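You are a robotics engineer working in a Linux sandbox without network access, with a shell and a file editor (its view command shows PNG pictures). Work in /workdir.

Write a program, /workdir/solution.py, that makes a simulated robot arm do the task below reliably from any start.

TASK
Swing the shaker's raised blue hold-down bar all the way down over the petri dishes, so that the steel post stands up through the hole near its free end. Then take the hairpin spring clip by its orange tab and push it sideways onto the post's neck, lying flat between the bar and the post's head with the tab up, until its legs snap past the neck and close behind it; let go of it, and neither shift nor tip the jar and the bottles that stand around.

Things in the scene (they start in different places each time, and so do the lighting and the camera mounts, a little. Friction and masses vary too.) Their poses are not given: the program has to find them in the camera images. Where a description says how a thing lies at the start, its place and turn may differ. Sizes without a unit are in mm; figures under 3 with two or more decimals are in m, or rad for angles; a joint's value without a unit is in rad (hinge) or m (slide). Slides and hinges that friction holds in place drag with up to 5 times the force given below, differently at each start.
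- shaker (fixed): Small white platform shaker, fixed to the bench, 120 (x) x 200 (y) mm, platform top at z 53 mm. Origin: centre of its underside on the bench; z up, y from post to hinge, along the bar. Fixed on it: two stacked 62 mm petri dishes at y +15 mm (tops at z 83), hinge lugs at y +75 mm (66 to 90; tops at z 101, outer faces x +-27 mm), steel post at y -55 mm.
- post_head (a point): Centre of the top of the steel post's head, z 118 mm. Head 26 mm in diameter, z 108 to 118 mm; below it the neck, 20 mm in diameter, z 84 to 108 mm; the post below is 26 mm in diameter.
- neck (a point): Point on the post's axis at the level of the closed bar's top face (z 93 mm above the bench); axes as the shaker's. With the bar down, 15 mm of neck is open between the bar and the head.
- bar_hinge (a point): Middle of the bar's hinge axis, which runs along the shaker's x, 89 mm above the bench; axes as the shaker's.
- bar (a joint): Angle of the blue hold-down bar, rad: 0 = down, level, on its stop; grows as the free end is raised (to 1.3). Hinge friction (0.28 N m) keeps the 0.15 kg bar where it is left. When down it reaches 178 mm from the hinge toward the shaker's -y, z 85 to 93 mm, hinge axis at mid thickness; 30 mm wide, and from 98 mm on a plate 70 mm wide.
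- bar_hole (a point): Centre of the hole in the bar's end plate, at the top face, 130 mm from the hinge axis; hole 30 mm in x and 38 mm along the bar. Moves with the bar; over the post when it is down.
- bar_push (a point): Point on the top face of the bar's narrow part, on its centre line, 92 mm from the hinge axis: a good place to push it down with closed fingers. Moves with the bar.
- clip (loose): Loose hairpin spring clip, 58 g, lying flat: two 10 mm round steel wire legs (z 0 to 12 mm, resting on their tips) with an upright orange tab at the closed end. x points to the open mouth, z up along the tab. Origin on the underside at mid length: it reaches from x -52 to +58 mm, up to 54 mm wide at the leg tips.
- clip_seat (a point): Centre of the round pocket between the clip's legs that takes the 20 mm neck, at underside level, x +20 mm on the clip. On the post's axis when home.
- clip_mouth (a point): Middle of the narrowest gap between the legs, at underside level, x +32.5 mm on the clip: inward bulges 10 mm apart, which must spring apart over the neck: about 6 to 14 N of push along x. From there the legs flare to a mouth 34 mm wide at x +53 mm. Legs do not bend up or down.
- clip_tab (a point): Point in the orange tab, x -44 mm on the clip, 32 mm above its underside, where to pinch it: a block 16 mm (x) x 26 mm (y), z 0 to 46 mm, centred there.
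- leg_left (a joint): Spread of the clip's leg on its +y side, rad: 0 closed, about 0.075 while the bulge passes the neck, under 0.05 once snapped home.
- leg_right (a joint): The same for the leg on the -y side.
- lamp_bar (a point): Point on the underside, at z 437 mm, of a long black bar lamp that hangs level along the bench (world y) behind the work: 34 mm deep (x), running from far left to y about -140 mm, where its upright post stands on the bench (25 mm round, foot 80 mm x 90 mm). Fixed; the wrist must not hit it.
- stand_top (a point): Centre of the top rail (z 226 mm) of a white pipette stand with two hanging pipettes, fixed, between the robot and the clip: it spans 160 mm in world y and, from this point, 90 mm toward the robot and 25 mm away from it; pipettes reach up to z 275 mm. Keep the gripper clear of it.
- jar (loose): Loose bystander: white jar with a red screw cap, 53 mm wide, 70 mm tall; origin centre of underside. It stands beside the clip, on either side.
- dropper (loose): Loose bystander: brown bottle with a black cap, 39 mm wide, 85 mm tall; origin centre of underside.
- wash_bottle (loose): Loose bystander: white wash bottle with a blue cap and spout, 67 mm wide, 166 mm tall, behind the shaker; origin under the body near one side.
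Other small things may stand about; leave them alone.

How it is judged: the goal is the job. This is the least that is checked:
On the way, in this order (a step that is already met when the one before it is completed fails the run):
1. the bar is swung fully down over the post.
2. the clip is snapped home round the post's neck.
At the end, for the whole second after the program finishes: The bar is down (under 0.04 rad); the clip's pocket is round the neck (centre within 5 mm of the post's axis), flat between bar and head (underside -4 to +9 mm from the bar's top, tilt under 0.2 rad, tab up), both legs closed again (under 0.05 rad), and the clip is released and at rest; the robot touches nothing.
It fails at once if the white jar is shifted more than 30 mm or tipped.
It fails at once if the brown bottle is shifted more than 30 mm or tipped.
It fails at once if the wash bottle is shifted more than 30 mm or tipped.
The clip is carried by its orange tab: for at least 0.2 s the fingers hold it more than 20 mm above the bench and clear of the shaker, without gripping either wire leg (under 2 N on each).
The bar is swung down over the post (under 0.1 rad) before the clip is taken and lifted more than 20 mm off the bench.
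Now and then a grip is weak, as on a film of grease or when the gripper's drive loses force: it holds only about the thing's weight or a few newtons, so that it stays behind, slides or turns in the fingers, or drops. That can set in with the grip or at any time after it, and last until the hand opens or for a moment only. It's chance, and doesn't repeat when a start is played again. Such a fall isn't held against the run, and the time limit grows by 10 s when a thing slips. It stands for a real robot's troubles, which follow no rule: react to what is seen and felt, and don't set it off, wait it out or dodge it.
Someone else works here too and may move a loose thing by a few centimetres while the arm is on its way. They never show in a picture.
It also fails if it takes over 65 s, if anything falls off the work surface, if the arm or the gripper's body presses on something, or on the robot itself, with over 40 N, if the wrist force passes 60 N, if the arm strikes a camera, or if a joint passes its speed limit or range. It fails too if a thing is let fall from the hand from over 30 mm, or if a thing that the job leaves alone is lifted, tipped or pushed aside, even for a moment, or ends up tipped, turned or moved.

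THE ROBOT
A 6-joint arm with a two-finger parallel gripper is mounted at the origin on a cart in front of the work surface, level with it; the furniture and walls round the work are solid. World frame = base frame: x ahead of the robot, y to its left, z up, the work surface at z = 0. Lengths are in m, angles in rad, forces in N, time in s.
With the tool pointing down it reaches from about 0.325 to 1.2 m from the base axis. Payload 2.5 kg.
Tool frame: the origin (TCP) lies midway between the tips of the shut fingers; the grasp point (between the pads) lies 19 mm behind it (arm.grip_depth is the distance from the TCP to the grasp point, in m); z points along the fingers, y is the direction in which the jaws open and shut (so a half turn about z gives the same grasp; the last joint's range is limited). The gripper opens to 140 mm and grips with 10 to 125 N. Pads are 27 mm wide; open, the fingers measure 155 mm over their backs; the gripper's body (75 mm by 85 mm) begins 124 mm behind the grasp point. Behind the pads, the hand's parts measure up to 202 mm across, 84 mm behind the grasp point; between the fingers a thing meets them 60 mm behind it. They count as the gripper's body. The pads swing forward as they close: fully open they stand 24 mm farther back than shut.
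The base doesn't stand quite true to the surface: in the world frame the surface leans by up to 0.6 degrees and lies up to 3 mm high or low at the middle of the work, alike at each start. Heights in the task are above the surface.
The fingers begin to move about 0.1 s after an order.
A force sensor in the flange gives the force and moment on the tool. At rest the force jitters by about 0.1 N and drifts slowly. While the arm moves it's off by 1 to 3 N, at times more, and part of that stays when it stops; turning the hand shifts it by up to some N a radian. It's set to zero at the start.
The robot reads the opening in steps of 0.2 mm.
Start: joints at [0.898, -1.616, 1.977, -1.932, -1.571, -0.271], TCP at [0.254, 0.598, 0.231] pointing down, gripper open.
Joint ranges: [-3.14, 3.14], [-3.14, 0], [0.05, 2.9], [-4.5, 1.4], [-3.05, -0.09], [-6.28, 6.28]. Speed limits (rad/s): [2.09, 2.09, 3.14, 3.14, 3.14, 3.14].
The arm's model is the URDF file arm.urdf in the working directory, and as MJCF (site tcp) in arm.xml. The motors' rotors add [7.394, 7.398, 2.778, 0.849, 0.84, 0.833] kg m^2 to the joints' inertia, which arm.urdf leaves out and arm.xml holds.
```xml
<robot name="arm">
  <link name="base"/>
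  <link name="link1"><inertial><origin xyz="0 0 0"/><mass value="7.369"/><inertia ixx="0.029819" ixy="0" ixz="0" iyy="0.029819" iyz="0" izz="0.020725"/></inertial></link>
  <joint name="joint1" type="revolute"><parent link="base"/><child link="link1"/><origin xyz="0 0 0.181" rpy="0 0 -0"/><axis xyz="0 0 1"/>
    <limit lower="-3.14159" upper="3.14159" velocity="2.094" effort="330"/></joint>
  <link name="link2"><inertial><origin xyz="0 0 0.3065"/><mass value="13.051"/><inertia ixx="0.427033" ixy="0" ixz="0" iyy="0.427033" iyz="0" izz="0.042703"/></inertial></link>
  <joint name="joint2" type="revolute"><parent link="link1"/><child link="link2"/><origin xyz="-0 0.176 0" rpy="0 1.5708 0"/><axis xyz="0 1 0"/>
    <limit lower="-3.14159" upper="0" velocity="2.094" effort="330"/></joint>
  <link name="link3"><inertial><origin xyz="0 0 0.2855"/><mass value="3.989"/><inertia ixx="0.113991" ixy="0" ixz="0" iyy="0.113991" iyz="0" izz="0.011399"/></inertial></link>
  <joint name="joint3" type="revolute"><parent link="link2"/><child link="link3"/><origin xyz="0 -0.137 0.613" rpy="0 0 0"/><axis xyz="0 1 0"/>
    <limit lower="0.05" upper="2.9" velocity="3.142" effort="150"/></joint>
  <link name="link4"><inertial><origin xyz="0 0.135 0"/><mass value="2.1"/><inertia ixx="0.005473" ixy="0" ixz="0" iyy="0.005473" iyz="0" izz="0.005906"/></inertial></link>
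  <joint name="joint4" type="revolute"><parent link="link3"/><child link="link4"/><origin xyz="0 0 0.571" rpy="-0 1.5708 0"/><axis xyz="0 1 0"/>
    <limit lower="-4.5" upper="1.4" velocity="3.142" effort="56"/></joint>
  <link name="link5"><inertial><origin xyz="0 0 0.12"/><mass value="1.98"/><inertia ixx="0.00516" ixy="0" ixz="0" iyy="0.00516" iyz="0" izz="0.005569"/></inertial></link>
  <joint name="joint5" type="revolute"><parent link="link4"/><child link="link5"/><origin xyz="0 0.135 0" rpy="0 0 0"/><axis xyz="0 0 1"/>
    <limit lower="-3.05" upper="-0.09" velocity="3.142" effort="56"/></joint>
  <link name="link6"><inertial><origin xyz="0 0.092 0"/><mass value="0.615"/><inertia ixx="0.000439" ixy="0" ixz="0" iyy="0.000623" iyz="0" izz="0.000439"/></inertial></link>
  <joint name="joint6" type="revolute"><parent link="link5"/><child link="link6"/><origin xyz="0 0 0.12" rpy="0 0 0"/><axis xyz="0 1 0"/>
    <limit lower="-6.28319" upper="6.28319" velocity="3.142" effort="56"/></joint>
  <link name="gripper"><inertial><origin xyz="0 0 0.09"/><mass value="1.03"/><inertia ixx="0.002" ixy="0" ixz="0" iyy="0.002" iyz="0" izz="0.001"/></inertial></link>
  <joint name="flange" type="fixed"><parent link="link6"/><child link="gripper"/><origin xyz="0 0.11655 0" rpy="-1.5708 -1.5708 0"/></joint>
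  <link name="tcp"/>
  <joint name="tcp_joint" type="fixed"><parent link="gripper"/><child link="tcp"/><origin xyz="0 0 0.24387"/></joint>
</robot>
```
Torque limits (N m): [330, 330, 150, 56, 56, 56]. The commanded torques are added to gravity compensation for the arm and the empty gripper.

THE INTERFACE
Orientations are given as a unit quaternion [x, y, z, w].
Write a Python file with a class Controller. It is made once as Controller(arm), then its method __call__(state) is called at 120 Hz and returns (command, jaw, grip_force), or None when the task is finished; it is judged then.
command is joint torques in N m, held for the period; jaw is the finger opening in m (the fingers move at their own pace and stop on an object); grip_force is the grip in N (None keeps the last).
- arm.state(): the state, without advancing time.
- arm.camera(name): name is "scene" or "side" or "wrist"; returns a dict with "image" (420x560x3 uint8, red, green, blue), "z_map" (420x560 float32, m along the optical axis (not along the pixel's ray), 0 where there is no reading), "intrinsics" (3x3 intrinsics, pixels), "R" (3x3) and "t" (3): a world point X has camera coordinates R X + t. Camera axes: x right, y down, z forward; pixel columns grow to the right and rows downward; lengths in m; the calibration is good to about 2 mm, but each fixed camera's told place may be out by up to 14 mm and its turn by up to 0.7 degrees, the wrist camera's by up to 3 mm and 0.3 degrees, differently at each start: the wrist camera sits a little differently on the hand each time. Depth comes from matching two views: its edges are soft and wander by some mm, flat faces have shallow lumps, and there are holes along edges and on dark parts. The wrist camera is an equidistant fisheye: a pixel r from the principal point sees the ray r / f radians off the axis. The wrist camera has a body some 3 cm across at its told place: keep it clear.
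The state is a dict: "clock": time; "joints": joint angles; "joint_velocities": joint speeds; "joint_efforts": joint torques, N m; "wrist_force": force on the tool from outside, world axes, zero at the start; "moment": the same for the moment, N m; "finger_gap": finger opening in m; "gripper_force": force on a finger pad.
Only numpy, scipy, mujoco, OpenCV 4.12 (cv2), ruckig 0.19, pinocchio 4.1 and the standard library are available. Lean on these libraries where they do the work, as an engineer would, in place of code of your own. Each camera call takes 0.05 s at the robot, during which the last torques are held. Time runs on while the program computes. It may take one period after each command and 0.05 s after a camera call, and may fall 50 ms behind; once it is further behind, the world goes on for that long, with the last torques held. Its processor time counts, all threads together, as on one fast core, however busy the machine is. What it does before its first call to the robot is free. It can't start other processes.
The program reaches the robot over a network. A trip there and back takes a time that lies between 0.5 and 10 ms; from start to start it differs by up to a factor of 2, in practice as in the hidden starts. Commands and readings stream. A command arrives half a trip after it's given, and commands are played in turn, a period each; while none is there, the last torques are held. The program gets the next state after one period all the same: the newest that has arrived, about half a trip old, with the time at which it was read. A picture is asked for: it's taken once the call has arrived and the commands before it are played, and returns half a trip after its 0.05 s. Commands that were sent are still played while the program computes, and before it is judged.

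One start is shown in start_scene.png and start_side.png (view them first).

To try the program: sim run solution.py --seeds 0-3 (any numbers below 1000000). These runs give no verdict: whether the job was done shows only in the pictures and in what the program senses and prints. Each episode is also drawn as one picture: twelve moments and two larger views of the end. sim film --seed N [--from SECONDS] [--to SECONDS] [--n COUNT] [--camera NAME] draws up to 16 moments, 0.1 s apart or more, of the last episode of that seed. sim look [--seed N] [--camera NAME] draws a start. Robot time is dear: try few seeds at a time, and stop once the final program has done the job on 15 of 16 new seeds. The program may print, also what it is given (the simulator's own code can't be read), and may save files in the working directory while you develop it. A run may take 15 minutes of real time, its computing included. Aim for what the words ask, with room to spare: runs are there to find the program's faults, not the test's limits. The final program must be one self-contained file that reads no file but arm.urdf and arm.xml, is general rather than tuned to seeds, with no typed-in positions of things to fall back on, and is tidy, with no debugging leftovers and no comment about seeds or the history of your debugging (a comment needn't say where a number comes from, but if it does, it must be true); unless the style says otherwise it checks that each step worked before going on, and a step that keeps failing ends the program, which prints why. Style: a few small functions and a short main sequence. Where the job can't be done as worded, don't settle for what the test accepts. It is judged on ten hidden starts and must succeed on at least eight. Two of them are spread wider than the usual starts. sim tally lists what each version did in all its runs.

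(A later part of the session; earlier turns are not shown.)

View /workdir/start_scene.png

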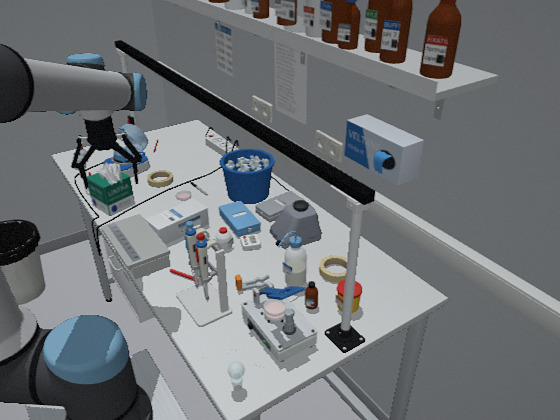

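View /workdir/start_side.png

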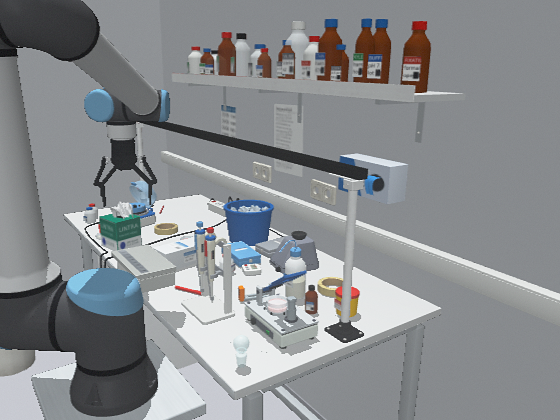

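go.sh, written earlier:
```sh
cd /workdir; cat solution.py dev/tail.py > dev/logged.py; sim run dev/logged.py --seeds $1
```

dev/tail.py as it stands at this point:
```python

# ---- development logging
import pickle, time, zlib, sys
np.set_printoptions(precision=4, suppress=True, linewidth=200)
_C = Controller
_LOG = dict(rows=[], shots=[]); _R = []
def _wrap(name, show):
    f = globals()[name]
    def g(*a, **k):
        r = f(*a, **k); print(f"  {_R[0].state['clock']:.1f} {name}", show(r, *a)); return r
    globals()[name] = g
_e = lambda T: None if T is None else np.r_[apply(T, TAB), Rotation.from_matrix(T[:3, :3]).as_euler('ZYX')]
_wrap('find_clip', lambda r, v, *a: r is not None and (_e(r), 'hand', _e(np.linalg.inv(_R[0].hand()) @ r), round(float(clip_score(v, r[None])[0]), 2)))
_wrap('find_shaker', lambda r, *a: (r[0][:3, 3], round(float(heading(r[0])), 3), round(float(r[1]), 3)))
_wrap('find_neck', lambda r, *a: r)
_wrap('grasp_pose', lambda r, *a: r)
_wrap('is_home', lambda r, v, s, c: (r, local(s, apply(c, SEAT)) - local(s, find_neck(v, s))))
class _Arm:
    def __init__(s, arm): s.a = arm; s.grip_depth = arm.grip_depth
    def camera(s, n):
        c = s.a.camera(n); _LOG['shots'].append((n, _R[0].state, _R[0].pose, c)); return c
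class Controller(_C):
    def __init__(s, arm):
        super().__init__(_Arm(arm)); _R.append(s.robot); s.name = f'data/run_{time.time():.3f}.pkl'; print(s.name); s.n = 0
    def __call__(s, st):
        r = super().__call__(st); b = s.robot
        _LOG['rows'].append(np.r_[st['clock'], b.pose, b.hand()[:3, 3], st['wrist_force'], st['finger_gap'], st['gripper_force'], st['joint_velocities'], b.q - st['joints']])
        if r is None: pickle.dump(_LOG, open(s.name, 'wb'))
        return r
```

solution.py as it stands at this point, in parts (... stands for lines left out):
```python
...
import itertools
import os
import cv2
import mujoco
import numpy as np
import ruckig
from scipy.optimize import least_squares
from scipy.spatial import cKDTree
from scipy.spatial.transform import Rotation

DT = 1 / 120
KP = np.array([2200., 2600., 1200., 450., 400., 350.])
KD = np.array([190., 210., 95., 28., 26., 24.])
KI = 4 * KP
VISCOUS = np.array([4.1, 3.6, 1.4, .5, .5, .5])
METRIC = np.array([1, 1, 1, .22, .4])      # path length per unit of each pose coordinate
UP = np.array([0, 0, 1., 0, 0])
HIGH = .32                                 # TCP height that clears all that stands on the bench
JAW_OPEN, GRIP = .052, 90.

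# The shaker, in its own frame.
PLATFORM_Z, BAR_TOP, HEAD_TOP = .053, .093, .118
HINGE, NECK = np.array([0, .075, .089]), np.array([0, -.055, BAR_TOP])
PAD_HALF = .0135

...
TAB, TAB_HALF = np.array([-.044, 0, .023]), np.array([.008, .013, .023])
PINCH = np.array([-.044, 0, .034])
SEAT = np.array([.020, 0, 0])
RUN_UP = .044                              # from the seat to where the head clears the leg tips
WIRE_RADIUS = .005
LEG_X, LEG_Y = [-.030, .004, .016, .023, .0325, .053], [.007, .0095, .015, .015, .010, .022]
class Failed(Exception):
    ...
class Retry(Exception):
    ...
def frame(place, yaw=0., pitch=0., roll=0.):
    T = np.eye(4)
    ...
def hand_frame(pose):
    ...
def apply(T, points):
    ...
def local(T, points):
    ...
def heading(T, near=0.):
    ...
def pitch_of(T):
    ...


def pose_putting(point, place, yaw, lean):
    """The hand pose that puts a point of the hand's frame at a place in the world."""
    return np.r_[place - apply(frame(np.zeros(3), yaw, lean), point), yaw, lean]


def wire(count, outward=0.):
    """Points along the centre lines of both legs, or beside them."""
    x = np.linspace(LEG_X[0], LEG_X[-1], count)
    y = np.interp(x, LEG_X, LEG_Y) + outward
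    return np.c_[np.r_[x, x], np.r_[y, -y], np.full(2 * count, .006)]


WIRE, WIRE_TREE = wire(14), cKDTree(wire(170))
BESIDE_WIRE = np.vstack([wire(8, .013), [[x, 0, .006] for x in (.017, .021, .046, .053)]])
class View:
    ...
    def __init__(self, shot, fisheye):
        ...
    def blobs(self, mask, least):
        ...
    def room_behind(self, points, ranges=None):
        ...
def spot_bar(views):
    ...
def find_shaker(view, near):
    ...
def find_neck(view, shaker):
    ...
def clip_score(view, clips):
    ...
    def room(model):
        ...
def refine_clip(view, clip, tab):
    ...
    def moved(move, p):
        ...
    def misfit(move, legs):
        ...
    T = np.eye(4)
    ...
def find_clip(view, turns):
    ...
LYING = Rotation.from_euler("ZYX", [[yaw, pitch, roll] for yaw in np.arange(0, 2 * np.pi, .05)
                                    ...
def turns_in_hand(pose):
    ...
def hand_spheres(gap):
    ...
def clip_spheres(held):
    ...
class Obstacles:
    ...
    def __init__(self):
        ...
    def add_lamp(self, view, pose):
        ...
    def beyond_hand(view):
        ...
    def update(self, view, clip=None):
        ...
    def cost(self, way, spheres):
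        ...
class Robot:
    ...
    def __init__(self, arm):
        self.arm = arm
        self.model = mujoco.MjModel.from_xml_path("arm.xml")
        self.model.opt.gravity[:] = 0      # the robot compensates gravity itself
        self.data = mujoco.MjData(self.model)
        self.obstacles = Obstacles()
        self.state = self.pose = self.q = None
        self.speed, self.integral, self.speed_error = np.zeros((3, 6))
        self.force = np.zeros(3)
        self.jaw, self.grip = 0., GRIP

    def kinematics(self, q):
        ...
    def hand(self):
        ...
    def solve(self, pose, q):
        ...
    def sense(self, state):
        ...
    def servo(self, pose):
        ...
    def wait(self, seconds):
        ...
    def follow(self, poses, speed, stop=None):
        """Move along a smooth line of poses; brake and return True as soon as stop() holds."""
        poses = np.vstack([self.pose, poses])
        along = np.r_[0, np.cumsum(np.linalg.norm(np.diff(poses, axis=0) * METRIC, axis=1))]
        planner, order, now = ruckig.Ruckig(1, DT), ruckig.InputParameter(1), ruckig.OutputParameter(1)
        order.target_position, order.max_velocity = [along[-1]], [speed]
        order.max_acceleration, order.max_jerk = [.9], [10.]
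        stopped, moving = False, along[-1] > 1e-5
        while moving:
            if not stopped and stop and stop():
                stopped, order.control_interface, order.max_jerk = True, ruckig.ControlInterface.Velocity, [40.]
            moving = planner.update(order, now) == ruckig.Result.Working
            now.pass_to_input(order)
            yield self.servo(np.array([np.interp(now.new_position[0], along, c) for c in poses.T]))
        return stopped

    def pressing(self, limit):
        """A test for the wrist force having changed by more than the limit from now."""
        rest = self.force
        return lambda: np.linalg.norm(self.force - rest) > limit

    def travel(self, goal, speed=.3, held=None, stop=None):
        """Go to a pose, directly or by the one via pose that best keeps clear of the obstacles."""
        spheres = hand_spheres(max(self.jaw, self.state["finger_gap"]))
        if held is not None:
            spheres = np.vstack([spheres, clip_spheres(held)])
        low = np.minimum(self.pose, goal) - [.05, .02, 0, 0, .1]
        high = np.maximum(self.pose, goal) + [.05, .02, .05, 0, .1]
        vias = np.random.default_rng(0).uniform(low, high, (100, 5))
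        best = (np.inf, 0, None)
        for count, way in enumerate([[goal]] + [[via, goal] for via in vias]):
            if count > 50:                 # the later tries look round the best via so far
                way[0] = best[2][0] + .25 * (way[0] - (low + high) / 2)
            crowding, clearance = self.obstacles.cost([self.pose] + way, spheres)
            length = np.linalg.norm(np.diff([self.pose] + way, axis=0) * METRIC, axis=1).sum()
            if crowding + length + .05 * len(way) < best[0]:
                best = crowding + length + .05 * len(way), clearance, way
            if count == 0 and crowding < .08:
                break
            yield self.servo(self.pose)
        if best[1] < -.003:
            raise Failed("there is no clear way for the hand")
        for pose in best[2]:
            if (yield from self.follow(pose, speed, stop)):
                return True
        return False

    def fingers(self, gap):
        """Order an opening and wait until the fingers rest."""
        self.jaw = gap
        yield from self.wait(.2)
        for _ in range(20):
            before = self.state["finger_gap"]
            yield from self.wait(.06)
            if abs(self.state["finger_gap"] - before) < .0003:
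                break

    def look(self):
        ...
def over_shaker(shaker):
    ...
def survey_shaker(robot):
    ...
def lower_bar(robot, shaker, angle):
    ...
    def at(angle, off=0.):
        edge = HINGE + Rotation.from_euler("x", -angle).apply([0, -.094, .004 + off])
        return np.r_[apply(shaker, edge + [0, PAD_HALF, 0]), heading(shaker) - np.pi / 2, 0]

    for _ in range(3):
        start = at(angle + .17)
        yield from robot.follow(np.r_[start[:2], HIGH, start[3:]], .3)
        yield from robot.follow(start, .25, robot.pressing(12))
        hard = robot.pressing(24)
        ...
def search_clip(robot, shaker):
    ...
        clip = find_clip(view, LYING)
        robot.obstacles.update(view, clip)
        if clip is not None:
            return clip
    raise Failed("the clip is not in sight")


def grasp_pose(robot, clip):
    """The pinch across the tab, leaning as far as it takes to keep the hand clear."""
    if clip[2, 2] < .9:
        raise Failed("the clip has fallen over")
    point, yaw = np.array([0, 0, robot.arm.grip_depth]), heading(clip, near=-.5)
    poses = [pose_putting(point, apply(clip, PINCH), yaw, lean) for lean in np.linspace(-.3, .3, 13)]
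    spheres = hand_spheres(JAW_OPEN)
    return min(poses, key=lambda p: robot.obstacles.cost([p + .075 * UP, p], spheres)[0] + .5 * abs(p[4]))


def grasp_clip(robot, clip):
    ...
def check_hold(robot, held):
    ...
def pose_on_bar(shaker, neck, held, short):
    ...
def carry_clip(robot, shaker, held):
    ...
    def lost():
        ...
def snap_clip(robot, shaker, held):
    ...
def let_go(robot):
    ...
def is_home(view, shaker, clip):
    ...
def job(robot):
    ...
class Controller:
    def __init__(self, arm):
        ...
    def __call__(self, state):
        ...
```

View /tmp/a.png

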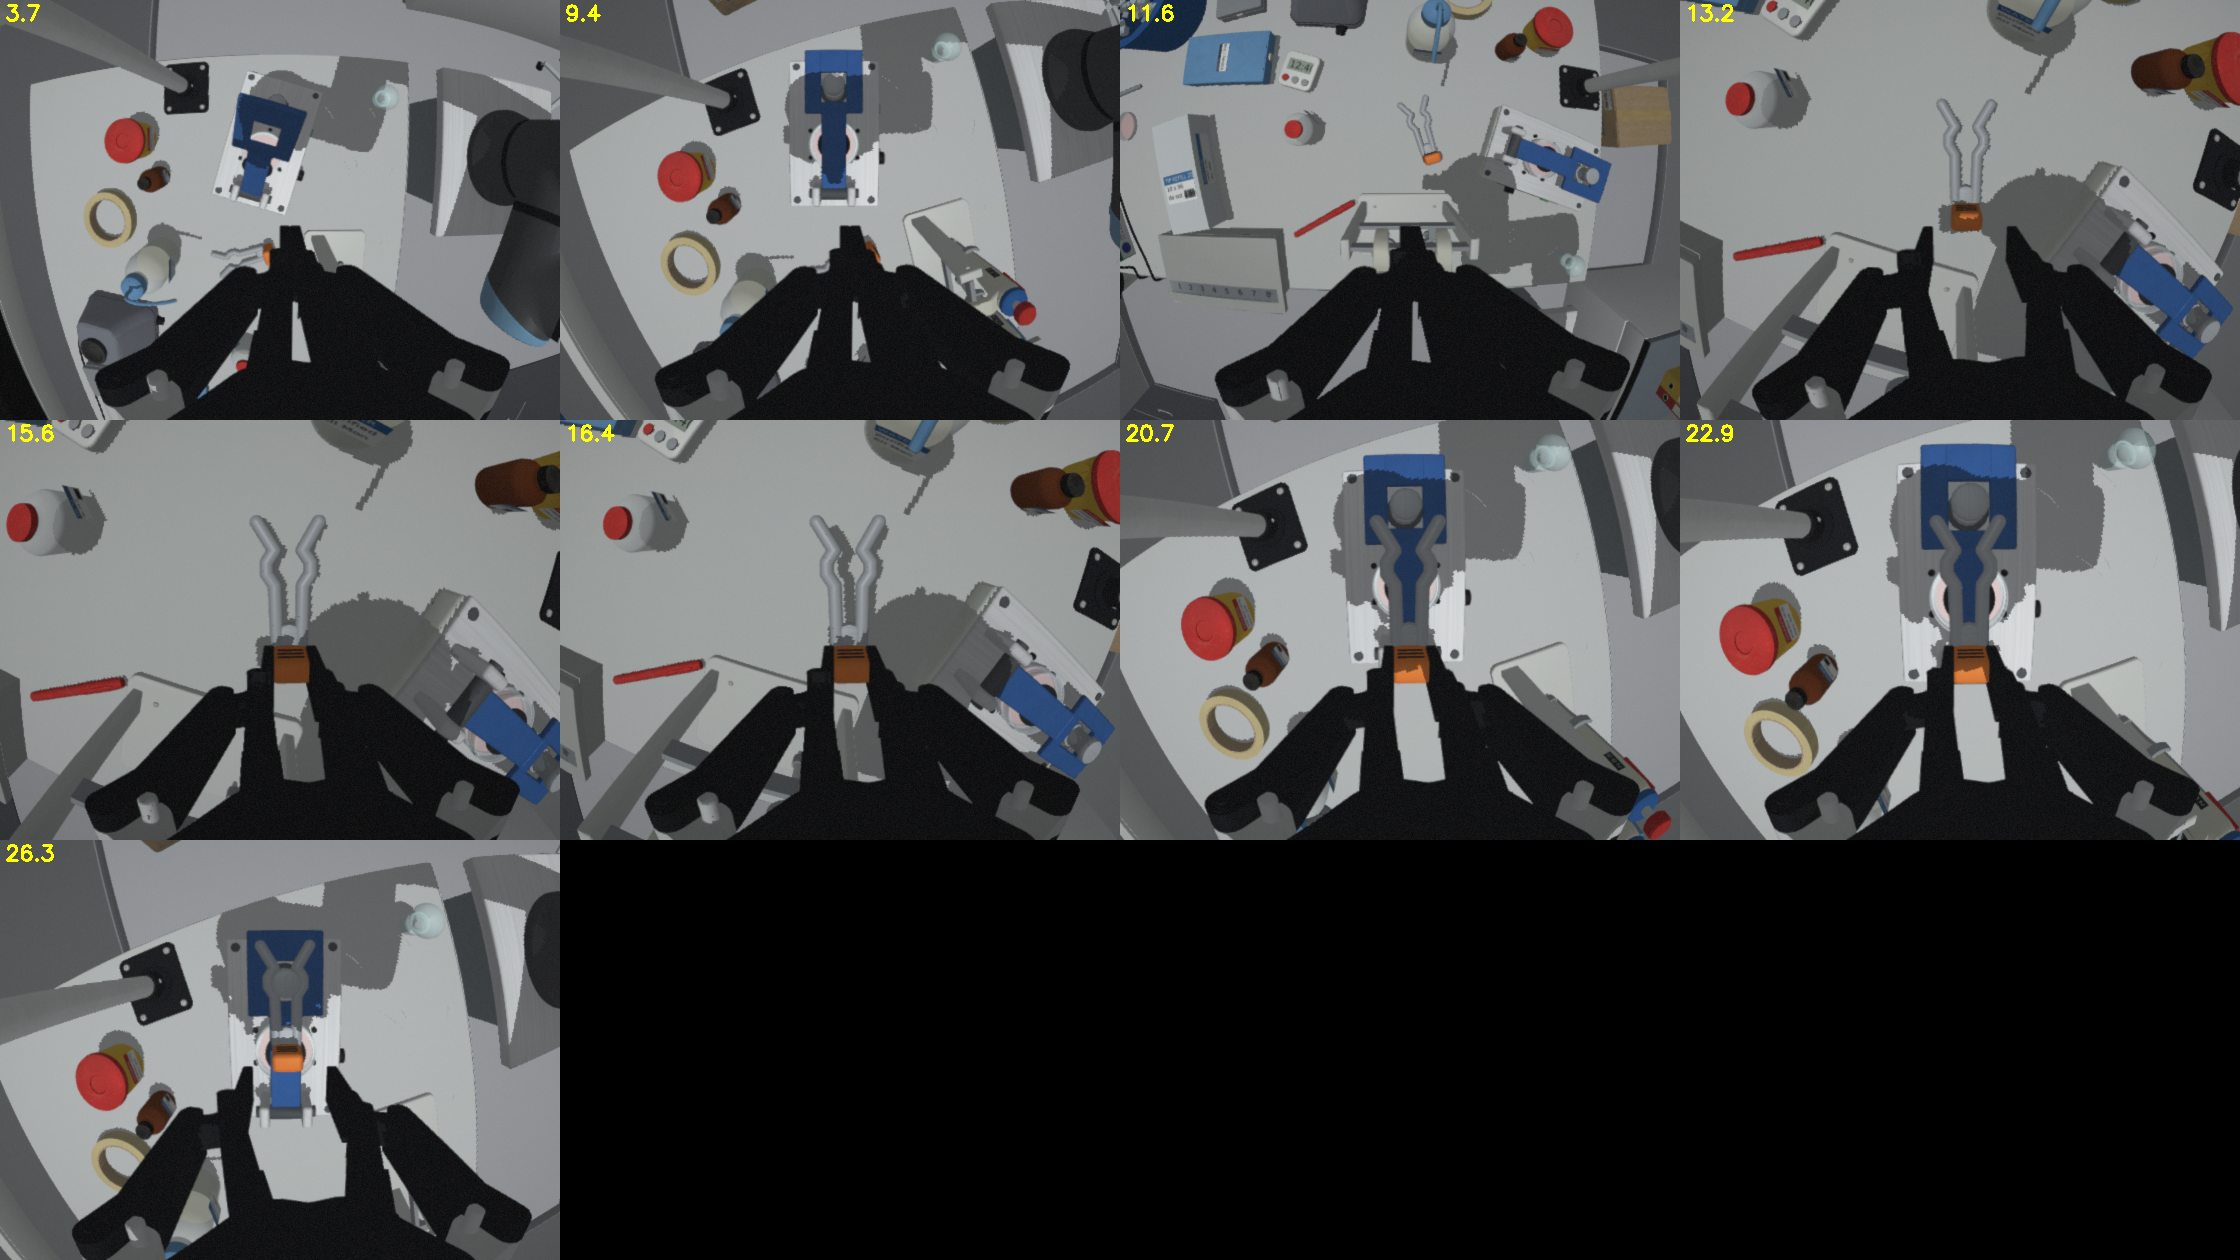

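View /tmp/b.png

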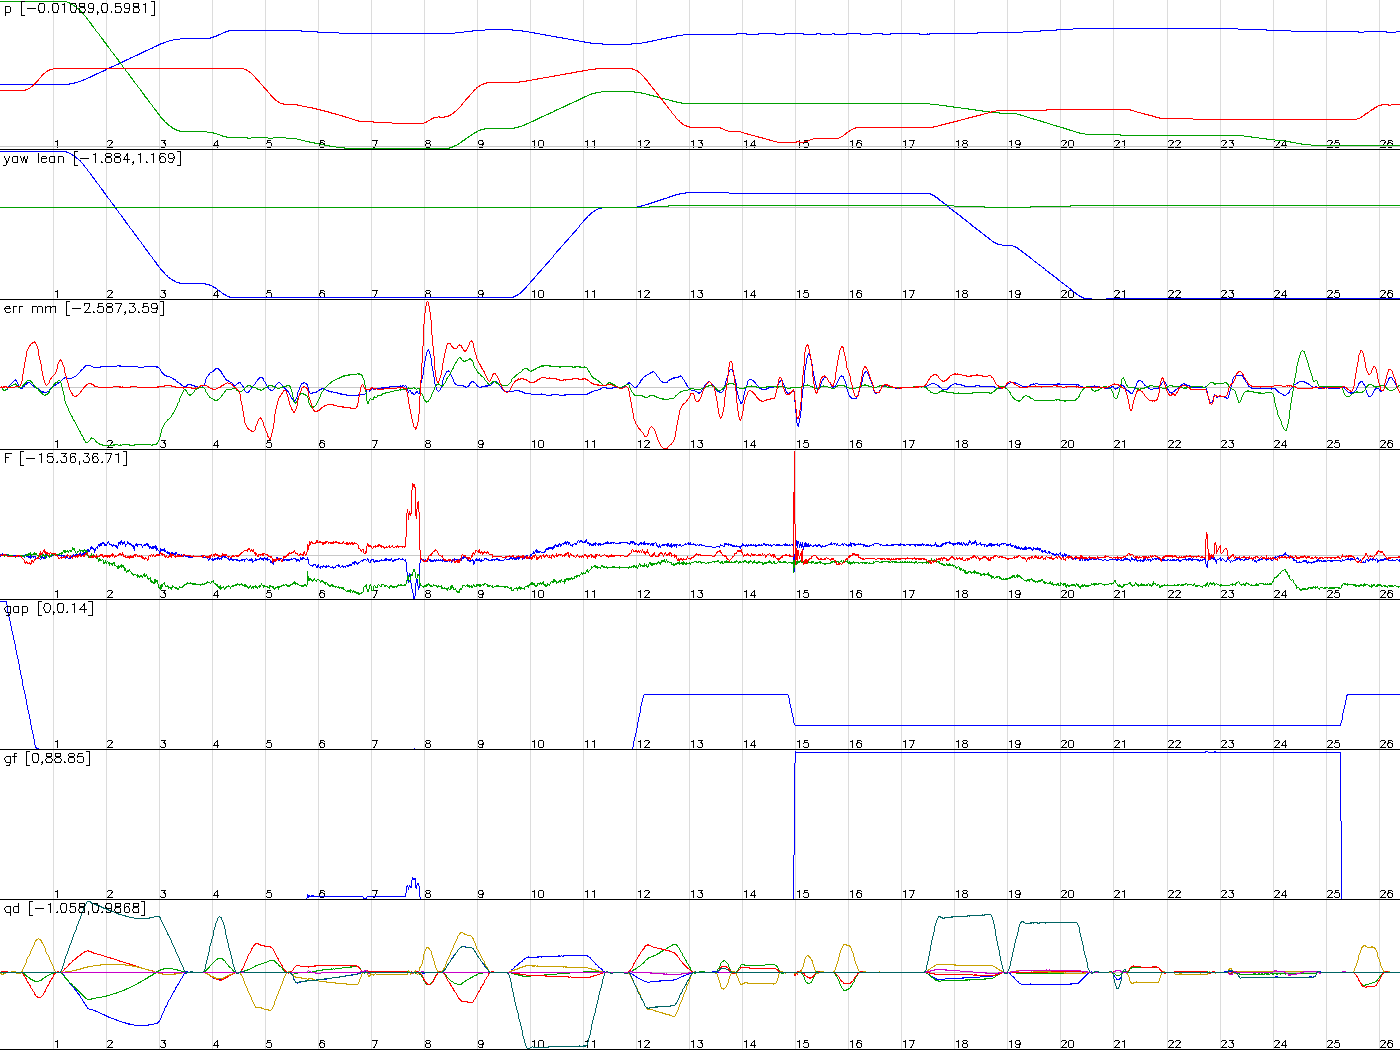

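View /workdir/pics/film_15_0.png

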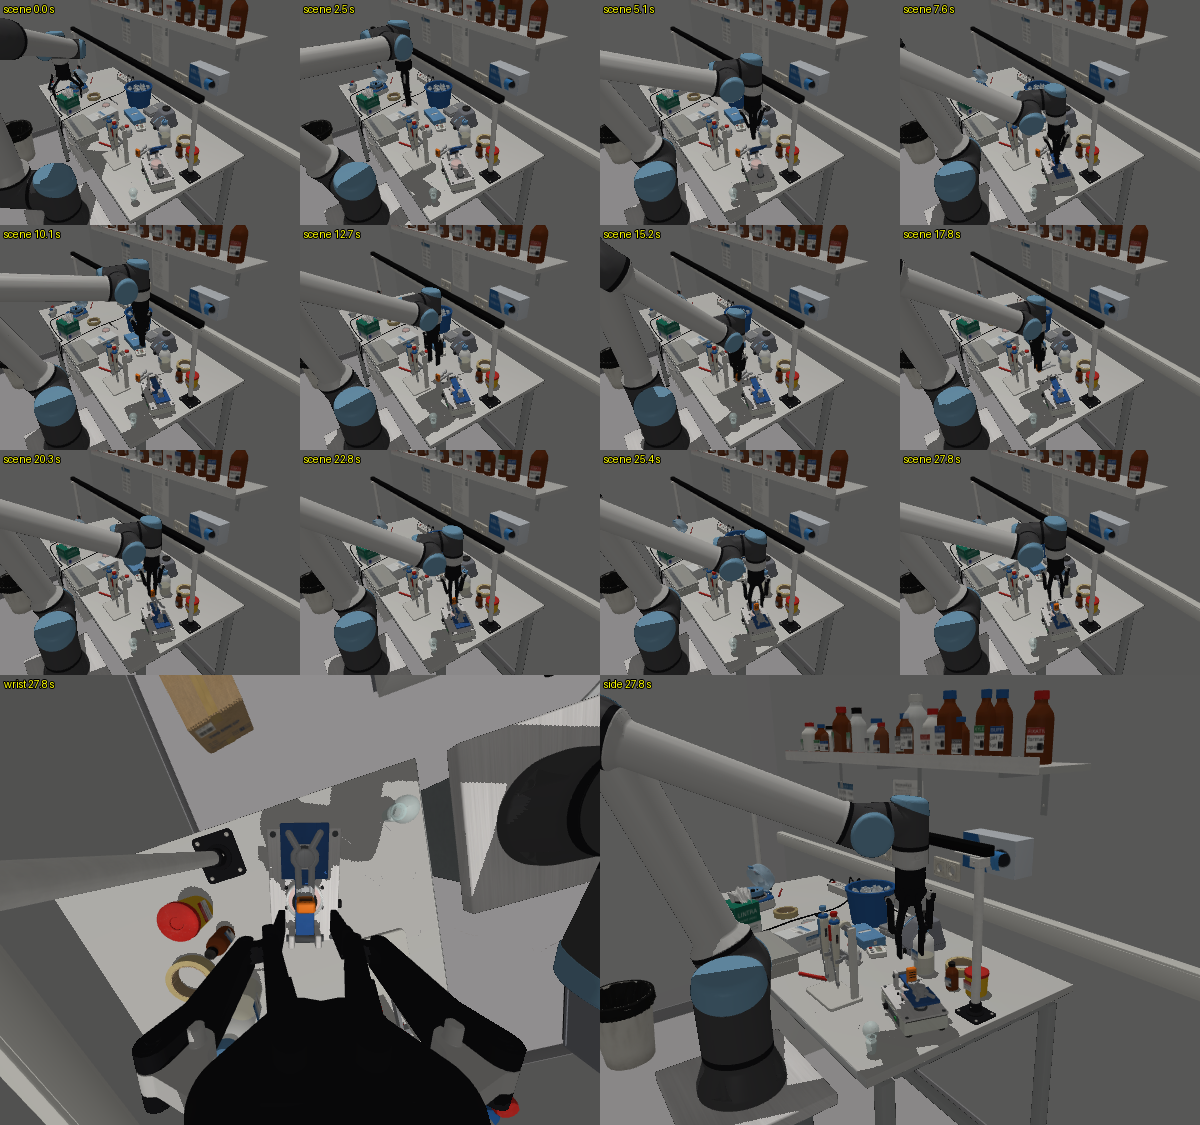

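```bash
cd /workdir; python - <<'E'
s=open('solution.py').read()
a=s.index('def grasp_pose'); b=s.index('class Controller')
s=s[:a]+'''def pinch_pose(robot, clip, lean):
    return pose_putting(robot.grasp_point, apply(clip, PINCH), heading(clip, near=-.5), lean)


def best_lean(robot, clip):
    """The lean of the pinch that keeps the hand clear of the stand, the lamp and the bottles."""
    def cost(lean):
        pose = pinch_pose(robot, clip, lean)
        return robot.obstacles.cost([pose + HOVER, pose], hand_spheres(JAW_OPEN))[0] + .5 * abs(lean)
    return min(np.arange(-.2, .31, .05), key=cost)


def hover_over_clip(robot, shaker, clip):
    """Bring the open fingers over the tab, looking again until the clip is where it was expected."""
    robot.jaw = JAW_OPEN
    for _ in range(5):
        if clip is None:
            clip = yield from search_clip(robot, shaker)
        if clip[2, 2] < .85:
            raise Failed("the clip has fallen over and its tab cannot be pinched from above")
        yield from robot.travel(pinch_pose(robot, clip, best_lean(robot, clip)) + HOVER)
        view = yield from robot.look()
        expected, clip = clip, find_clip(view, LYING)
        robot.obstacles.update(view, clip)
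        if clip is not None and shift(expected, clip) < .012:
            return view, clip
    raise Failed("the clip is never where it was last seen")


def pinch_tab(robot, clip):
    """Go down round the tab and close on it; return the clip's frame in the hand."""
    pose = pinch_pose(robot, clip, robot.pose[4])
    yield from robot.follow(pose + .045 * UP, .1)
    if (yield from robot.follow(pose, .06, robot.pressing(8))):
        raise Retry("the fingers met something on the way down")
    yield from robot.fingers(0, SOFT_GRIP)
    yield from robot.fingers(0, GRIP)
    if abs(robot.state["finger_gap"] - 2 * TAB_HALF[1]) > .004:
        raise Retry("the fingers did not close on the tab")
    return np.linalg.inv(robot.hand()) @ clip


def see_held(robot):
    """A view, and the clip's frame in the hand or None if the fingers do not hold it."""
    view = yield from robot.look()
    clip = None if robot.emptied() else find_clip(view, turns_in_hand(robot.pose))
    return view, None if clip is None else np.linalg.inv(robot.hand()) @ clip


def check_hold(robot, held):
    """As see_held, but the clip must sit in the hand as before."""
    view, now = yield from see_held(robot)
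    if now is None or shift(held, now, axes=[0, 2]) > .006:
        raise Retry("the clip slipped")
    return view, now


def pose_holding(held, clip):
    """The hand pose that puts the held clip's seat and heading where they are in this frame, level."""
    yaw = heading(clip, near=-.5) - heading(held)
    return pose_putting(apply(held, SEAT), apply(clip, SEAT), yaw, -pitch_of(held))


def short_of(neck, yaw, distance):
    """The frame of a clip on the bar, mouth to the post, with its seat this far short of it."""
    return frame(neck, yaw) @ frame(-SEAT - [distance, 0, 0])


def carry_clip(robot, held, start):
    """Lift the clip, checking that it comes along, and take it to above its start on the bar."""
    for rise in (.015, .045):
        yield from robot.follow(robot.pose + rise * UP, .15, robot.emptied)
        _, held = yield from check_hold(robot, held)
    knock = robot.pressing(18)
    if (yield from robot.travel(pose_holding(held, start) + .035 * UP, .22, held, lambda: robot.emptied() or knock())):
        raise Retry("the clip slipped or struck something on the way")
    return held


def lay_on_bar(robot, shaker, held, yaw):
    """Line the clip up with the post and lower it until it touches the bar."""
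    view, held = yield from check_hold(robot, held)
    pose = pose_holding(held, short_of(find_neck(view, shaker), yaw, RUN_UP))
    yield from robot.follow(np.r_[pose[:2], robot.pose[2], pose[3:]], .08)
    if (yield from robot.follow(pose + .005 * UP, .06, robot.pressing(8))):
        raise Retry("the clip met something above the bar")
    yield from robot.wait(.15)
    yield from robot.follow(pose - .004 * UP, .01, robot.pressing(3.5))
    yield from robot.follow(np.r_[pose[:2], robot.hand()[2, 3] + .0007, pose[3:]], .02)
    return held


def push_home(robot, shaker, held):
    """Slide the clip along the bar until its seat is on the post's axis."""
    view, held = yield from check_hold(robot, held)
    neck, clip = find_neck(view, shaker), robot.hand() @ held
    jam = robot.pressing(30)
    for distance in (local(clip, neck)[0] - SEAT[0], 0):
        way = apply(short_of(neck, heading(clip), distance), SEAT) - apply(hand_frame(robot.pose) @ held, SEAT)
        if (yield from robot.follow(robot.pose + np.r_[way[:2], 0, 0, 0], .03, lambda: robot.emptied() or jam())):
            raise Retry("the clip slipped or jammed in the push")
    yield from robot.wait(.3)


def set_down(robot, rest):
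    """Lay a clip that has slipped in the fingers down at its resting place, so that it does not fall."""
    _, held = yield from see_held(robot)
    if held is None or (apply(robot.hand() @ held, WIRE)[:, 2].max() - rest[2, 3]) < .018:
        return
    lean, grip = robot.pose[4], local(held, robot.grasp_point)
    pitch = pitch_of(held) + lean
    foot = np.array([LEG_X[-1] if pitch > 0 else TAB[0], 0, 0])

    def arc(back):                         # the clip pivots on its lowest end and turns between the pads
        clips = [rest @ frame(foot - [back, 0, 0], 0, p) @ frame(-foot) for p in np.linspace(pitch, 0, 60)]
        return [pose_putting(robot.grasp_point, apply(c, grip), heading(rest, near=-.5), lean) for c in clips]

    spheres = hand_spheres(JAW_OPEN)
    back = min((0, .02, .04, .06), key=lambda b: robot.obstacles.cost(arc(b)[::10], spheres)[0] + 5 * b)
    way = arc(back)
    if (yield from robot.travel(way[0] + .012 * UP, .2, held, robot.emptied)):
        return
    touch = robot.pressing(12)
    yield from robot.follow(way[0], .04, touch)
    robot.grip = SOFT_GRIP
    yield from robot.follow(way[1:], .05, lambda: robot.emptied() or touch())


def let_go(robot):
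    """Open, rise and look; return the clip's frame if it lies in sight."""
    yield from robot.fingers(JAW_OPEN, GRIP)
    yield from robot.follow(robot.pose + HOVER * (robot.pose[2] < .16), .15)
    view = yield from robot.look()
    clip = find_clip(view, LYING)
    robot.obstacles.update(view, clip)
    return clip


def at_post(shaker, clip):
    """Whether the clip lies on the bar with the post before its mouth or between its legs."""
    x, y, z = local(clip, apply(shaker, NECK))
    return 0 < x < SEAT[0] + RUN_UP + .01 and abs(y) < .012 and abs(z) < .006 and clip[2, 2] > np.cos(.12)


def is_home(view, shaker, clip):
    return at_post(shaker, clip) and np.hypot(*(apply(clip, SEAT) - find_neck(view, shaker))[:2]) < .0035


def fit_clip(robot, shaker, clip):
    """One try: pinch the clip, bring it to the post from the hinge's side and snap it on."""
    rest, yaw = clip, heading(shaker) - np.pi / 2
    try:
        held = yield from pinch_tab(robot, clip)
        if not at_post(shaker, clip):
            start = short_of(apply(shaker, NECK), yaw, RUN_UP + .003)
            held = yield from carry_clip(robot, held, start)
            rest = start
            held = yield from lay_on_bar(robot, shaker, held, yaw)
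        yield from push_home(robot, shaker, held)
    except Retry as trouble:
        print(f"{robot.state['clock']:.1f} s: {trouble}")
        yield from set_down(robot, rest)
    return (yield from let_go(robot))


def job(robot):
    shaker, angle = yield from survey_shaker(robot)
    shaker = yield from lower_bar(robot, shaker, angle)
    view, clip = yield from hover_over_clip(robot, shaker, None)
    for _ in range(4):
        clip = yield from fit_clip(robot, shaker, clip)
        view, clip = yield from hover_over_clip(robot, shaker, clip)
        if is_home(view, shaker, clip):
            print("done: the bar is down and the clip is home")
            return
    raise Failed("the clip would not go home")


'''+s[b:]
def r(a,b):
    global s
    assert s.count(a)==1,a
    s=s.replace(a,b)
r('import os\n','')
r('[2200., 2600., 1200., 450., 400., 350.]','[1700., 2000., 950., 380., 340., 300.]')
r('KI = 4 * KP','KI = 3.5 * KP')
r('JAW_OPEN, GRIP = .052, 90.','HOVER = .06 * UP                           # from the pinch to where the finger tips clear the tab\nJAW_OPEN, GRIP, SOFT_GRIP = .052, 90., 10.')
r('''def wire(count''','''def shift(a, b, axes=(0, 1, 2)):
    """How far the clip's legs move, at most, from one frame to another."""
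    return np.linalg.norm((apply(a, WIRE) - apply(b, WIRE))[:, axes], axis=1).max()


def wire(count''')
r('''        self.obstacles = Obstacles()
''','''        self.grasp_point = np.array([0, 0, arm.grip_depth])
        self.obstacles = Obstacles()
''')
r('''    def travel(''','''    def emptied(self):
        return self.state["finger_gap"] < 2 * TAB_HALF[1] - .004

    def travel(''')
r('''    def fingers(self, gap):''','''    def fingers(self, gap, grip):''')
r('''        self.jaw = gap
        yield from self.wait(.2)''','''        self.jaw, self.grip = gap, grip
        yield from self.wait(.12)''')
r('pressing(24)','pressing(28)')
r('[.9], [10.]','[.9], [7.]')
open('solution.py','w').write(s)
t=open('dev/tail.py').read().replace("_wrap('grasp_pose', lambda r, *a: r)","_wrap('best_lean', lambda r, *a: round(float(r),2))").replace("_wrap('find_neck', lambda r, *a: r)\n","").replace("(r, local(s, apply(c, SEAT)) - local(s, find_neck(v, s)))","(r, r and local(s, apply(c, SEAT)) - local(s, find_neck(v, s)))")
t=t.replace("r is not None and (_e(r), 'hand', _e(np.linalg.inv(_R[0].hand()) @ r), round(float(clip_score(v, r[None])[0]), 2))","r is not None and f'{_e(r).round(3)} hand {_e(np.linalg.inv(_R[0].hand()) @ r).round(3)} {clip_score(v, r[None])[0]:.2f}'")
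t+='''
_cost = Obstacles.cost
_trav = Robot.travel
def _travel(s, goal, speed=.3, held=None, stop=None):
    n = len(_LOG['rows']); r = yield from _trav(s, goal, speed, held, stop)
    way = [x[1:6] for x in _LOG['rows'][n::10]] + [s.pose]; sp = hand_spheres(max(s.jaw, s.state['finger_gap']))
    if held is not None: sp = np.vstack([sp, clip_spheres(held)])
    print(f"  {s.state['clock']:.1f} travel clearance {_cost(s.obstacles, way + [s.pose + 1e-6], sp)[1]*1e3:.0f}", r)
    return r
Robot.travel = _travel
'''
open('dev/tail.py','w').write(t)
E
sh dev/go.sh 3-10
```

```text
seed 3: ran (28.02 s, 0.21 s of it while the program computed)
  peaks (forces smoothed over 0.04 s; joint_speed as a share of its limit): {'wrist_N': 29.05, 'joint_speed': 0.38}; upsets: ['clip was moved 25 mm at 5.1 s']
  printed:
    data/run_1799221408.182.pkl
      3.9 find_shaker (array([ 0.4387, -0.0079,  0.0008]), -0.051, 0.439)
      9.1 find_shaker (array([ 0.4385, -0.0092,  0.0007]), -0.054, -0.004)
      10.9 travel clearance inf False
      11.2 find_clip [0.47  0.182 0.024 0.675 0.005 0.016] hand [ 0.048 -0.039 -0.296  0.676  0.005  0.016] 1.00
      11.2 best_lean -0.0
      12.6 travel clearance 24 False
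      12.8 find_clip [0.472 0.182 0.024 0.658 0.005 0.006] hand [ 0.002 -0.    -0.052 -0.017  0.005  0.006] 1.00
      15.3 find_clip [0.473 0.181 0.038 0.663 0.006 0.008] hand [ 0.    -0.001  0.007  0.005  0.006  0.008] 1.00
      16.2 find_clip [0.473 0.181 0.083 0.669 0.007 0.006] hand [ 0.    -0.002  0.007  0.012  0.007  0.006] 1.00
      20.2 travel clearance 17 False
      20.5 find_clip [ 0.442  0.047  0.152 -1.636 -0.001 -0.007] hand [ 0.    -0.001  0.007 -0.     0.006 -0.007] 1.00
      22.6 find_clip [ 0.44   0.043  0.117 -1.617 -0.002  0.007] hand [ 0.    -0.001  0.007  0.008  0.005  0.007] 1.00
      25.9 find_clip [ 0.437 -0.001  0.117 -1.602  0.004 -0.003] hand [ 0.    -0.002 -0.054  0.023  0.011 -0.003] 0.96
      25.9 best_lean -0.0
      26.3 travel clearance 70 False
      26.6 find_clip [ 0.438 -0.002  0.117 -1.613  0.004 -0.006] hand [ 0.     0.001 -0.052 -0.012  0.004 -0.006] 0.96
      26.6 is_home (np.True_, array([-0.0003,  0.0004, -0.0002]))
    done: the bar is down and the clip is home
seed 4: ran (29.7 s, 0.47 s of it while the program computed)
  peaks (forces smoothed over 0.04 s; joint_speed as a share of its limit): {'wrist_N': 29.27, 'joint_speed': 0.34}
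  printed:
    data/run_1799221407.872.pkl
      3.9 find_shaker (array([ 0.4805,  0.0111, -0.0029]), -0.273, 0.73)
      9.3 find_shaker (array([ 0.4804,  0.0118, -0.003 ]), -0.261, -0.004)
      11.3 travel clearance 25 False
      11.5 find_clip [0.508 0.239 0.02  1.229 0.002 0.016] hand [ 0.085 -0.003 -0.3    1.229  0.002  0.016] 1.00
      11.5 best_lean -0.0
      13.3 travel clearance 23 False
      13.5 find_clip [0.51  0.24  0.02  1.224 0.    0.004] hand [ 0.001 -0.001 -0.052 -0.005  0.     0.004] 1.00
      16.0 find_clip [ 0.51   0.24   0.035  1.221  0.003 -0.016] hand [ 0.001 -0.     0.007 -0.003  0.003 -0.016] 1.00
      16.9 find_clip [0.511 0.24  0.08  1.241 0.003 0.007] hand [ 0.001 -0.002  0.007  0.018  0.003  0.007] 1.00
      21.9 travel clearance 16 False
      22.2 find_clip [ 0.495  0.066  0.148 -1.836 -0.     0.   ] hand [ 0.001 -0.001  0.007  0.013  0.003  0.   ] 0.96
      24.3 find_clip [ 0.496  0.063  0.114 -1.85   0.001 -0.014] hand [ 0.001 -0.     0.007 -0.004  0.003 -0.014] 1.00
      27.8 find_clip [ 0.484  0.02   0.113 -1.843 -0.    -0.021] hand [ 0.001 -0.001 -0.054  0.002  0.003 -0.021] 1.00
      27.8 best_lean -0.0
      28.0 travel clearance 71 False
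      28.3 find_clip [ 0.483  0.02   0.113 -1.823  0.002  0.001] hand [ 0.    -0.002 -0.052  0.02   0.002  0.001] 1.00
      28.3 is_home (np.True_, array([-0.0001,  0.0007, -0.0001]))
    done: the bar is down and the clip is home
seed 5: ran (26.79 s, 0.33 s of it while the program computed)
  peaks (forces smoothed over 0.04 s; joint_speed as a share of its limit): {'wrist_N': 28.14, 'joint_speed': 0.34}
  printed:
    data/run_1799221407.922.pkl
      3.8 find_shaker (array([ 0.4722,  0.0325, -0.0036]), -0.171, 0.43)
      8.8 find_shaker (array([ 0.4714,  0.0334, -0.0034]), -0.176, -0.002)
      10.7 travel clearance 41 False
      11.0 find_clip [ 0.475  0.273  0.02  -0.813  0.008 -0.01 ] hand [ 0.051  0.009 -0.3   -0.812  0.008 -0.01 ] 1.00
      11.0 best_lean -0.0
      12.5 travel clearance 19 False
      12.8 find_clip [ 0.473  0.273  0.021 -0.832  0.008 -0.01 ] hand [-0.001 -0.001 -0.051 -0.019  0.008 -0.01 ] 1.00
      15.3 find_clip [ 0.472  0.271  0.035 -0.811  0.008 -0.001] hand [ 0.    -0.003  0.007  0.021  0.008 -0.001] 1.00
      16.1 find_clip [ 0.472  0.271  0.08  -0.828  0.008 -0.   ] hand [ 0.    -0.002  0.007  0.004  0.008 -0.   ] 1.00
      19.1 travel clearance 14 False
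      19.4 find_clip [ 0.482  0.089  0.148 -1.754  0.001 -0.011] hand [ 0.    -0.001  0.007 -0.004  0.009 -0.011] 1.00
      21.5 find_clip [ 0.481  0.086  0.114 -1.742 -0.003 -0.009] hand [ 0.    -0.002  0.007  0.002  0.007 -0.009] 1.00
      24.8 find_clip [ 0.474  0.042  0.113 -1.752  0.004 -0.005] hand [-0.    -0.001 -0.054 -0.009  0.013 -0.005] 1.00
      24.8 best_lean -0.0
      25.1 travel clearance 72 False
      25.4 find_clip [ 0.474  0.043  0.113 -1.747  0.002 -0.002] hand [-0.    -0.001 -0.052  0.005  0.002 -0.002] 1.00
      25.4 is_home (np.True_, array([-0.0006,  0.001 ,  0.    ]))
    done: the bar is down and the clip is home
seed 6: ran (28.77 s, 0.32 s of it while the program computed)
  peaks (forces smoothed over 0.04 s; joint_speed as a share of its limit): {'wrist_N': 29.42, 'joint_speed': 0.33}
  printed:
    data/run_1799221408.242.pkl
      3.8 find_shaker (array([ 0.4595, -0.0016,  0.0001]), -0.147, 0.939)
      9.6 find_shaker (array([ 0.46  , -0.0009,  0.0002]), -0.142, -0.003)
      11.5 travel clearance 56 False
      11.7 find_clip [ 0.468  0.253  0.024  0.63   0.006 -0.02 ] hand [ 0.042  0.024 -0.296  0.63   0.006 -0.02 ] 1.00
      11.7 best_lean -0.0
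      13.2 travel clearance 26 False
      13.5 find_clip [0.47  0.252 0.024 0.648 0.005 0.015] hand [ 0.001 -0.003 -0.052  0.018  0.005  0.015] 1.00
      16.0 find_clip [ 0.472  0.251  0.039  0.655  0.007 -0.008] hand [ 0.001 -0.002  0.007  0.007  0.007 -0.008] 1.00
      16.9 find_clip [ 0.472  0.251  0.084  0.652  0.006 -0.007] hand [ 0.001 -0.002  0.007  0.004  0.006 -0.007] 0.96
      21.0 travel clearance 15 False
      21.3 find_clip [ 0.467  0.055  0.151 -1.69   0.     0.004] hand [ 0.001 -0.003  0.007  0.026  0.006  0.005] 1.00
      23.4 find_clip [ 0.468  0.052  0.117 -1.724 -0.002  0.002] hand [ 0.001 -0.002  0.007  0.016  0.005  0.002] 1.00
      26.8 find_clip [ 0.462  0.008  0.117 -1.728  0.004 -0.004] hand [ 0.001 -0.002 -0.053  0.011  0.01  -0.003] 0.96
      26.8 best_lean -0.0
      27.1 travel clearance 72 False
      27.3 find_clip [ 0.463  0.007  0.117 -1.738  0.006 -0.003] hand [ 0.     0.001 -0.052 -0.009  0.006 -0.003] 1.00
      27.3 is_home (np.True_, array([-0.    ,  0.0007,  0.    ]))
    done: the bar is down and the clip is home
seed 7: ran (28.92 s, 0.38 s of it while the program computed)
  peaks (forces smoothed over 0.04 s; joint_speed as a share of its limit): {'wrist_N': 29.84, 'joint_speed': 0.33}
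  printed:
    data/run_1799221460.687.pkl
      3.8 find_shaker (array([ 0.4652,  0.0448, -0.0018]), -0.199, 0.557)
      9.1 find_shaker (array([ 0.4654,  0.0451, -0.0017]), -0.195, -0.004)
      10.9 travel clearance 50 False
      11.2 find_clip [ 0.496  0.345  0.021  1.019  0.004 -0.001] hand [ 0.067  0.07  -0.299  1.02   0.004 -0.001] 0.96
      11.2 best_lean -0.0
      12.9 travel clearance 43 False
      13.1 find_clip [0.497 0.344 0.023 1.015 0.004 0.007] hand [-0.    -0.002 -0.051 -0.003  0.004  0.007] 1.00
      15.6 find_clip [ 0.498  0.344  0.037  1.021  0.005 -0.015] hand [ 0.001 -0.     0.007  0.006  0.005 -0.015] 1.00
      16.5 find_clip [ 0.498  0.344  0.082  1.029  0.006 -0.005] hand [ 0.001 -0.001  0.007  0.014  0.006 -0.006] 1.00
      21.1 travel clearance 16 False
      21.4 find_clip [ 0.476  0.1    0.15  -1.765  0.001 -0.002] hand [ 0.001 -0.001  0.008  0.013  0.007 -0.002] 1.00
      23.5 find_clip [ 0.476  0.095  0.116 -1.77  -0.001 -0.016] hand [ 0.001 -0.001  0.007  0.008  0.006 -0.016] 1.00
      26.9 find_clip [ 0.467  0.052  0.115 -1.767  0.005 -0.001] hand [ 0.    -0.002 -0.053  0.012  0.012 -0.001] 0.93
      26.9 best_lean -0.0
      27.3 travel clearance 72 False
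      27.5 find_clip [ 0.467  0.052  0.115 -1.763  0.003  0.002] hand [-0.    -0.    -0.052  0.003  0.003  0.002] 1.00
      27.5 is_home (np.True_, array([-0.0003,  0.001 ,  0.0001]))
    done: the bar is down and the clip is home
seed 8: ran (28.32 s, 0.3 s of it while the program computed)
  peaks (forces smoothed over 0.04 s; joint_speed as a share of its limit): {'wrist_N': 30.8, 'joint_speed': 0.33}; upsets: ['clip was moved 16 mm at 12.1 s']
  printed:
    data/run_1799221461.298.pkl
      3.8 find_shaker (array([ 0.4492,  0.0508, -0.001 ]), 0.021, 0.872)
      9.2 find_shaker (array([ 0.4491,  0.0509, -0.0009]), 0.035, -0.004)
      10.9 travel clearance 38 False
      11.2 find_clip [ 0.454  0.37   0.022 -0.537  0.007 -0.022] hand [ 0.026  0.089 -0.298 -0.537  0.006 -0.022] 1.00
      11.2 best_lean -0.0
      12.7 travel clearance 24 False
      12.9 find_clip [ 0.463  0.385  0.023 -0.551  0.007 -0.006] hand [ 0.001  0.018 -0.051 -0.014  0.006 -0.006] 1.00
      12.9 best_lean 0.05
      13.5 travel clearance 19 False
      13.8 find_clip [ 0.463  0.385  0.023 -0.545  0.006 -0.015] hand [ 0.004 -0.    -0.052  0.006 -0.044 -0.015] 1.00
      16.3 find_clip [ 0.463  0.385  0.037 -0.551  0.009 -0.008] hand [ 0.    -0.001  0.007 -0.007 -0.041 -0.008] 1.00
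      17.2 find_clip [ 0.463  0.385  0.082 -0.546  0.01  -0.015] hand [ 0.    -0.001  0.007 -0.001 -0.04  -0.015] 0.96
      20.4 travel clearance 15 False
      20.7 find_clip [ 0.448  0.107  0.151 -1.536 -0.001 -0.005] hand [ 0.    -0.     0.007 -0.003 -0.041 -0.005] 1.00
      22.8 find_clip [ 0.449  0.103  0.116 -1.554  0.    -0.014] hand [ 0.001  0.001  0.007 -0.021 -0.041 -0.012] 1.00
      26.2 find_clip [ 0.449  0.06   0.115 -1.523  0.001  0.004] hand [ 0.003 -0.002 -0.054  0.01  -0.04   0.003] 1.00
      26.2 best_lean -0.0
      26.7 travel clearance 68 False
      26.9 find_clip [ 0.449  0.059  0.116 -1.532  0.006 -0.007] hand [ 0.     0.001 -0.052 -0.009  0.006 -0.007] 1.00
      26.9 is_home (np.True_, array([-0.0007,  0.001 , -0.0002]))
    done: the bar is down and the clip is home
seed 9: ran (30.35 s, 0.24 s of it while the program computed)
  peaks (forces smoothed over 0.04 s; joint_speed as a share of its limit): {'wrist_N': 30.16, 'joint_speed': 0.34}; upsets: ['clip was moved 22 mm at 13.8 s']
  printed:
    data/run_1799221463.644.pkl
      3.9 find_shaker (array([ 0.4749, -0.0084,  0.0007]), 0.018, 0.795)
      9.5 find_shaker (array([ 0.4747, -0.008 ,  0.0006]), 0.036, -0.003)
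      11.3 travel clearance 49 False
      11.5 find_clip [ 0.438  0.433  0.024 -0.511  0.006 -0.018] hand [ 0.017  0.211 -0.296 -0.511  0.006 -0.018] 1.00
      11.5 best_lean -0.0
      14.5 travel clearance 26 False
      14.8 find_clip [ 0.417  0.423  0.024 -0.508  0.003  0.001] hand [-0.013 -0.019 -0.052  0.003  0.002  0.001] 1.00
      14.8 best_lean -0.0
      15.3 travel clearance 51 False
      15.6 find_clip [ 0.417  0.423  0.024 -0.511  0.003  0.003] hand [-0.    -0.    -0.052 -0.002  0.003  0.003] 0.96
      18.1 find_clip [ 0.416  0.421  0.038 -0.506  0.005 -0.011] hand [ 0.    -0.002  0.007  0.004  0.005 -0.011] 1.00
      18.9 find_clip [ 0.415  0.42   0.083 -0.488  0.004 -0.009] hand [ 0.    -0.003  0.007  0.023  0.004 -0.009] 1.00
      22.6 travel clearance 14 False
      22.9 find_clip [ 0.473  0.048  0.152 -1.537 -0.004 -0.012] hand [ 0.    -0.003  0.007  0.02   0.    -0.012] 1.00
      25.0 find_clip [ 0.474  0.047  0.117 -1.542  0.001 -0.009] hand [ 0.    -0.002  0.007  0.013  0.001 -0.008] 1.00
      28.4 find_clip [ 0.474  0.002  0.116 -1.531 -0.002  0.002] hand [ 0.    -0.004 -0.054  0.023 -0.002  0.002] 1.00
      28.4 best_lean -0.0
      28.7 travel clearance 71 False
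      28.9 find_clip [ 0.477  0.002  0.116 -1.561  0.001 -0.007] hand [ 0.     0.002 -0.052 -0.029  0.001 -0.007] 0.96
      28.9 is_home (np.True_, array([-0.0001,  0.001 , -0.0002]))
    done: the bar is down and the clip is home
seed 10: ran (29.95 s, 0.35 s of it while the program computed)
  peaks (forces smoothed over 0.04 s; joint_speed as a share of its limit): {'wrist_N': 28.87, 'joint_speed': 0.35}
  printed:
    data/run_1799221465.371.pkl
      3.9 find_shaker (array([ 0.484 , -0.0107, -0.0023]), -0.24, 0.675)
      9.3 find_shaker (array([ 0.4835, -0.0115, -0.0024]), -0.233, -0.004)
      11.2 travel clearance 25 False
      11.5 find_clip [ 0.414  0.356  0.022  0.297  0.003 -0.006] hand [-0.011  0.137 -0.298  0.297  0.003 -0.006] 1.00
      11.5 best_lean 0.05
      14.3 travel clearance 24 False
      14.5 find_clip [ 0.414  0.356  0.022  0.283  0.006 -0.012] hand [ 0.004  0.    -0.052 -0.014 -0.044 -0.011] 1.00
      17.1 find_clip [0.413 0.357 0.036 0.266 0.009 0.002] hand [ 0.001  0.001  0.007 -0.017 -0.041  0.003] 0.96
      17.9 find_clip [0.413 0.357 0.081 0.275 0.009 0.006] hand [ 0.     0.     0.007 -0.008 -0.042  0.007] 1.00
      22.1 travel clearance 16 False
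      22.4 find_clip [ 0.496  0.043  0.149 -1.802 -0.001  0.005] hand [ 0.     0.     0.007 -0.006 -0.042  0.005] 1.00
      24.5 find_clip [ 0.496  0.041  0.114 -1.801  0.002 -0.001] hand [ 0.001  0.     0.007 -0.003 -0.041 -0.001] 0.96
      27.8 find_clip [ 0.486 -0.003  0.114 -1.806  0.005 -0.009] hand [ 0.003  0.001 -0.053 -0.008 -0.037 -0.008] 1.00
      27.8 best_lean -0.0
      28.3 travel clearance 71 False
      28.5 find_clip [ 0.485 -0.003  0.114 -1.791  0.004  0.001] hand [-0.    -0.001 -0.052  0.015  0.004  0.001] 1.00
      28.5 is_home (np.True_, array([-0.    ,  0.0004, -0.0001]))
    done: the bar is down and the clip is home
seed 3 drawn, picture: /workdir/pics/film_23_3.png
seed 4 drawn, picture: /workdir/pics/film_23_4.png
seed 5 drawn, picture: /workdir/pics/film_23_5.png
seed 6 drawn, picture: /workdir/pics/film_23_6.png
seed 7 drawn, picture: /workdir/pics/film_23_7.png
seed 8 drawn, picture: /workdir/pics/film_23_8.png
seed 9 drawn, picture: /workdir/pics/film_23_9.png
seed 10 drawn, picture: /workdir/pics/film_23_10.png
8 run
```

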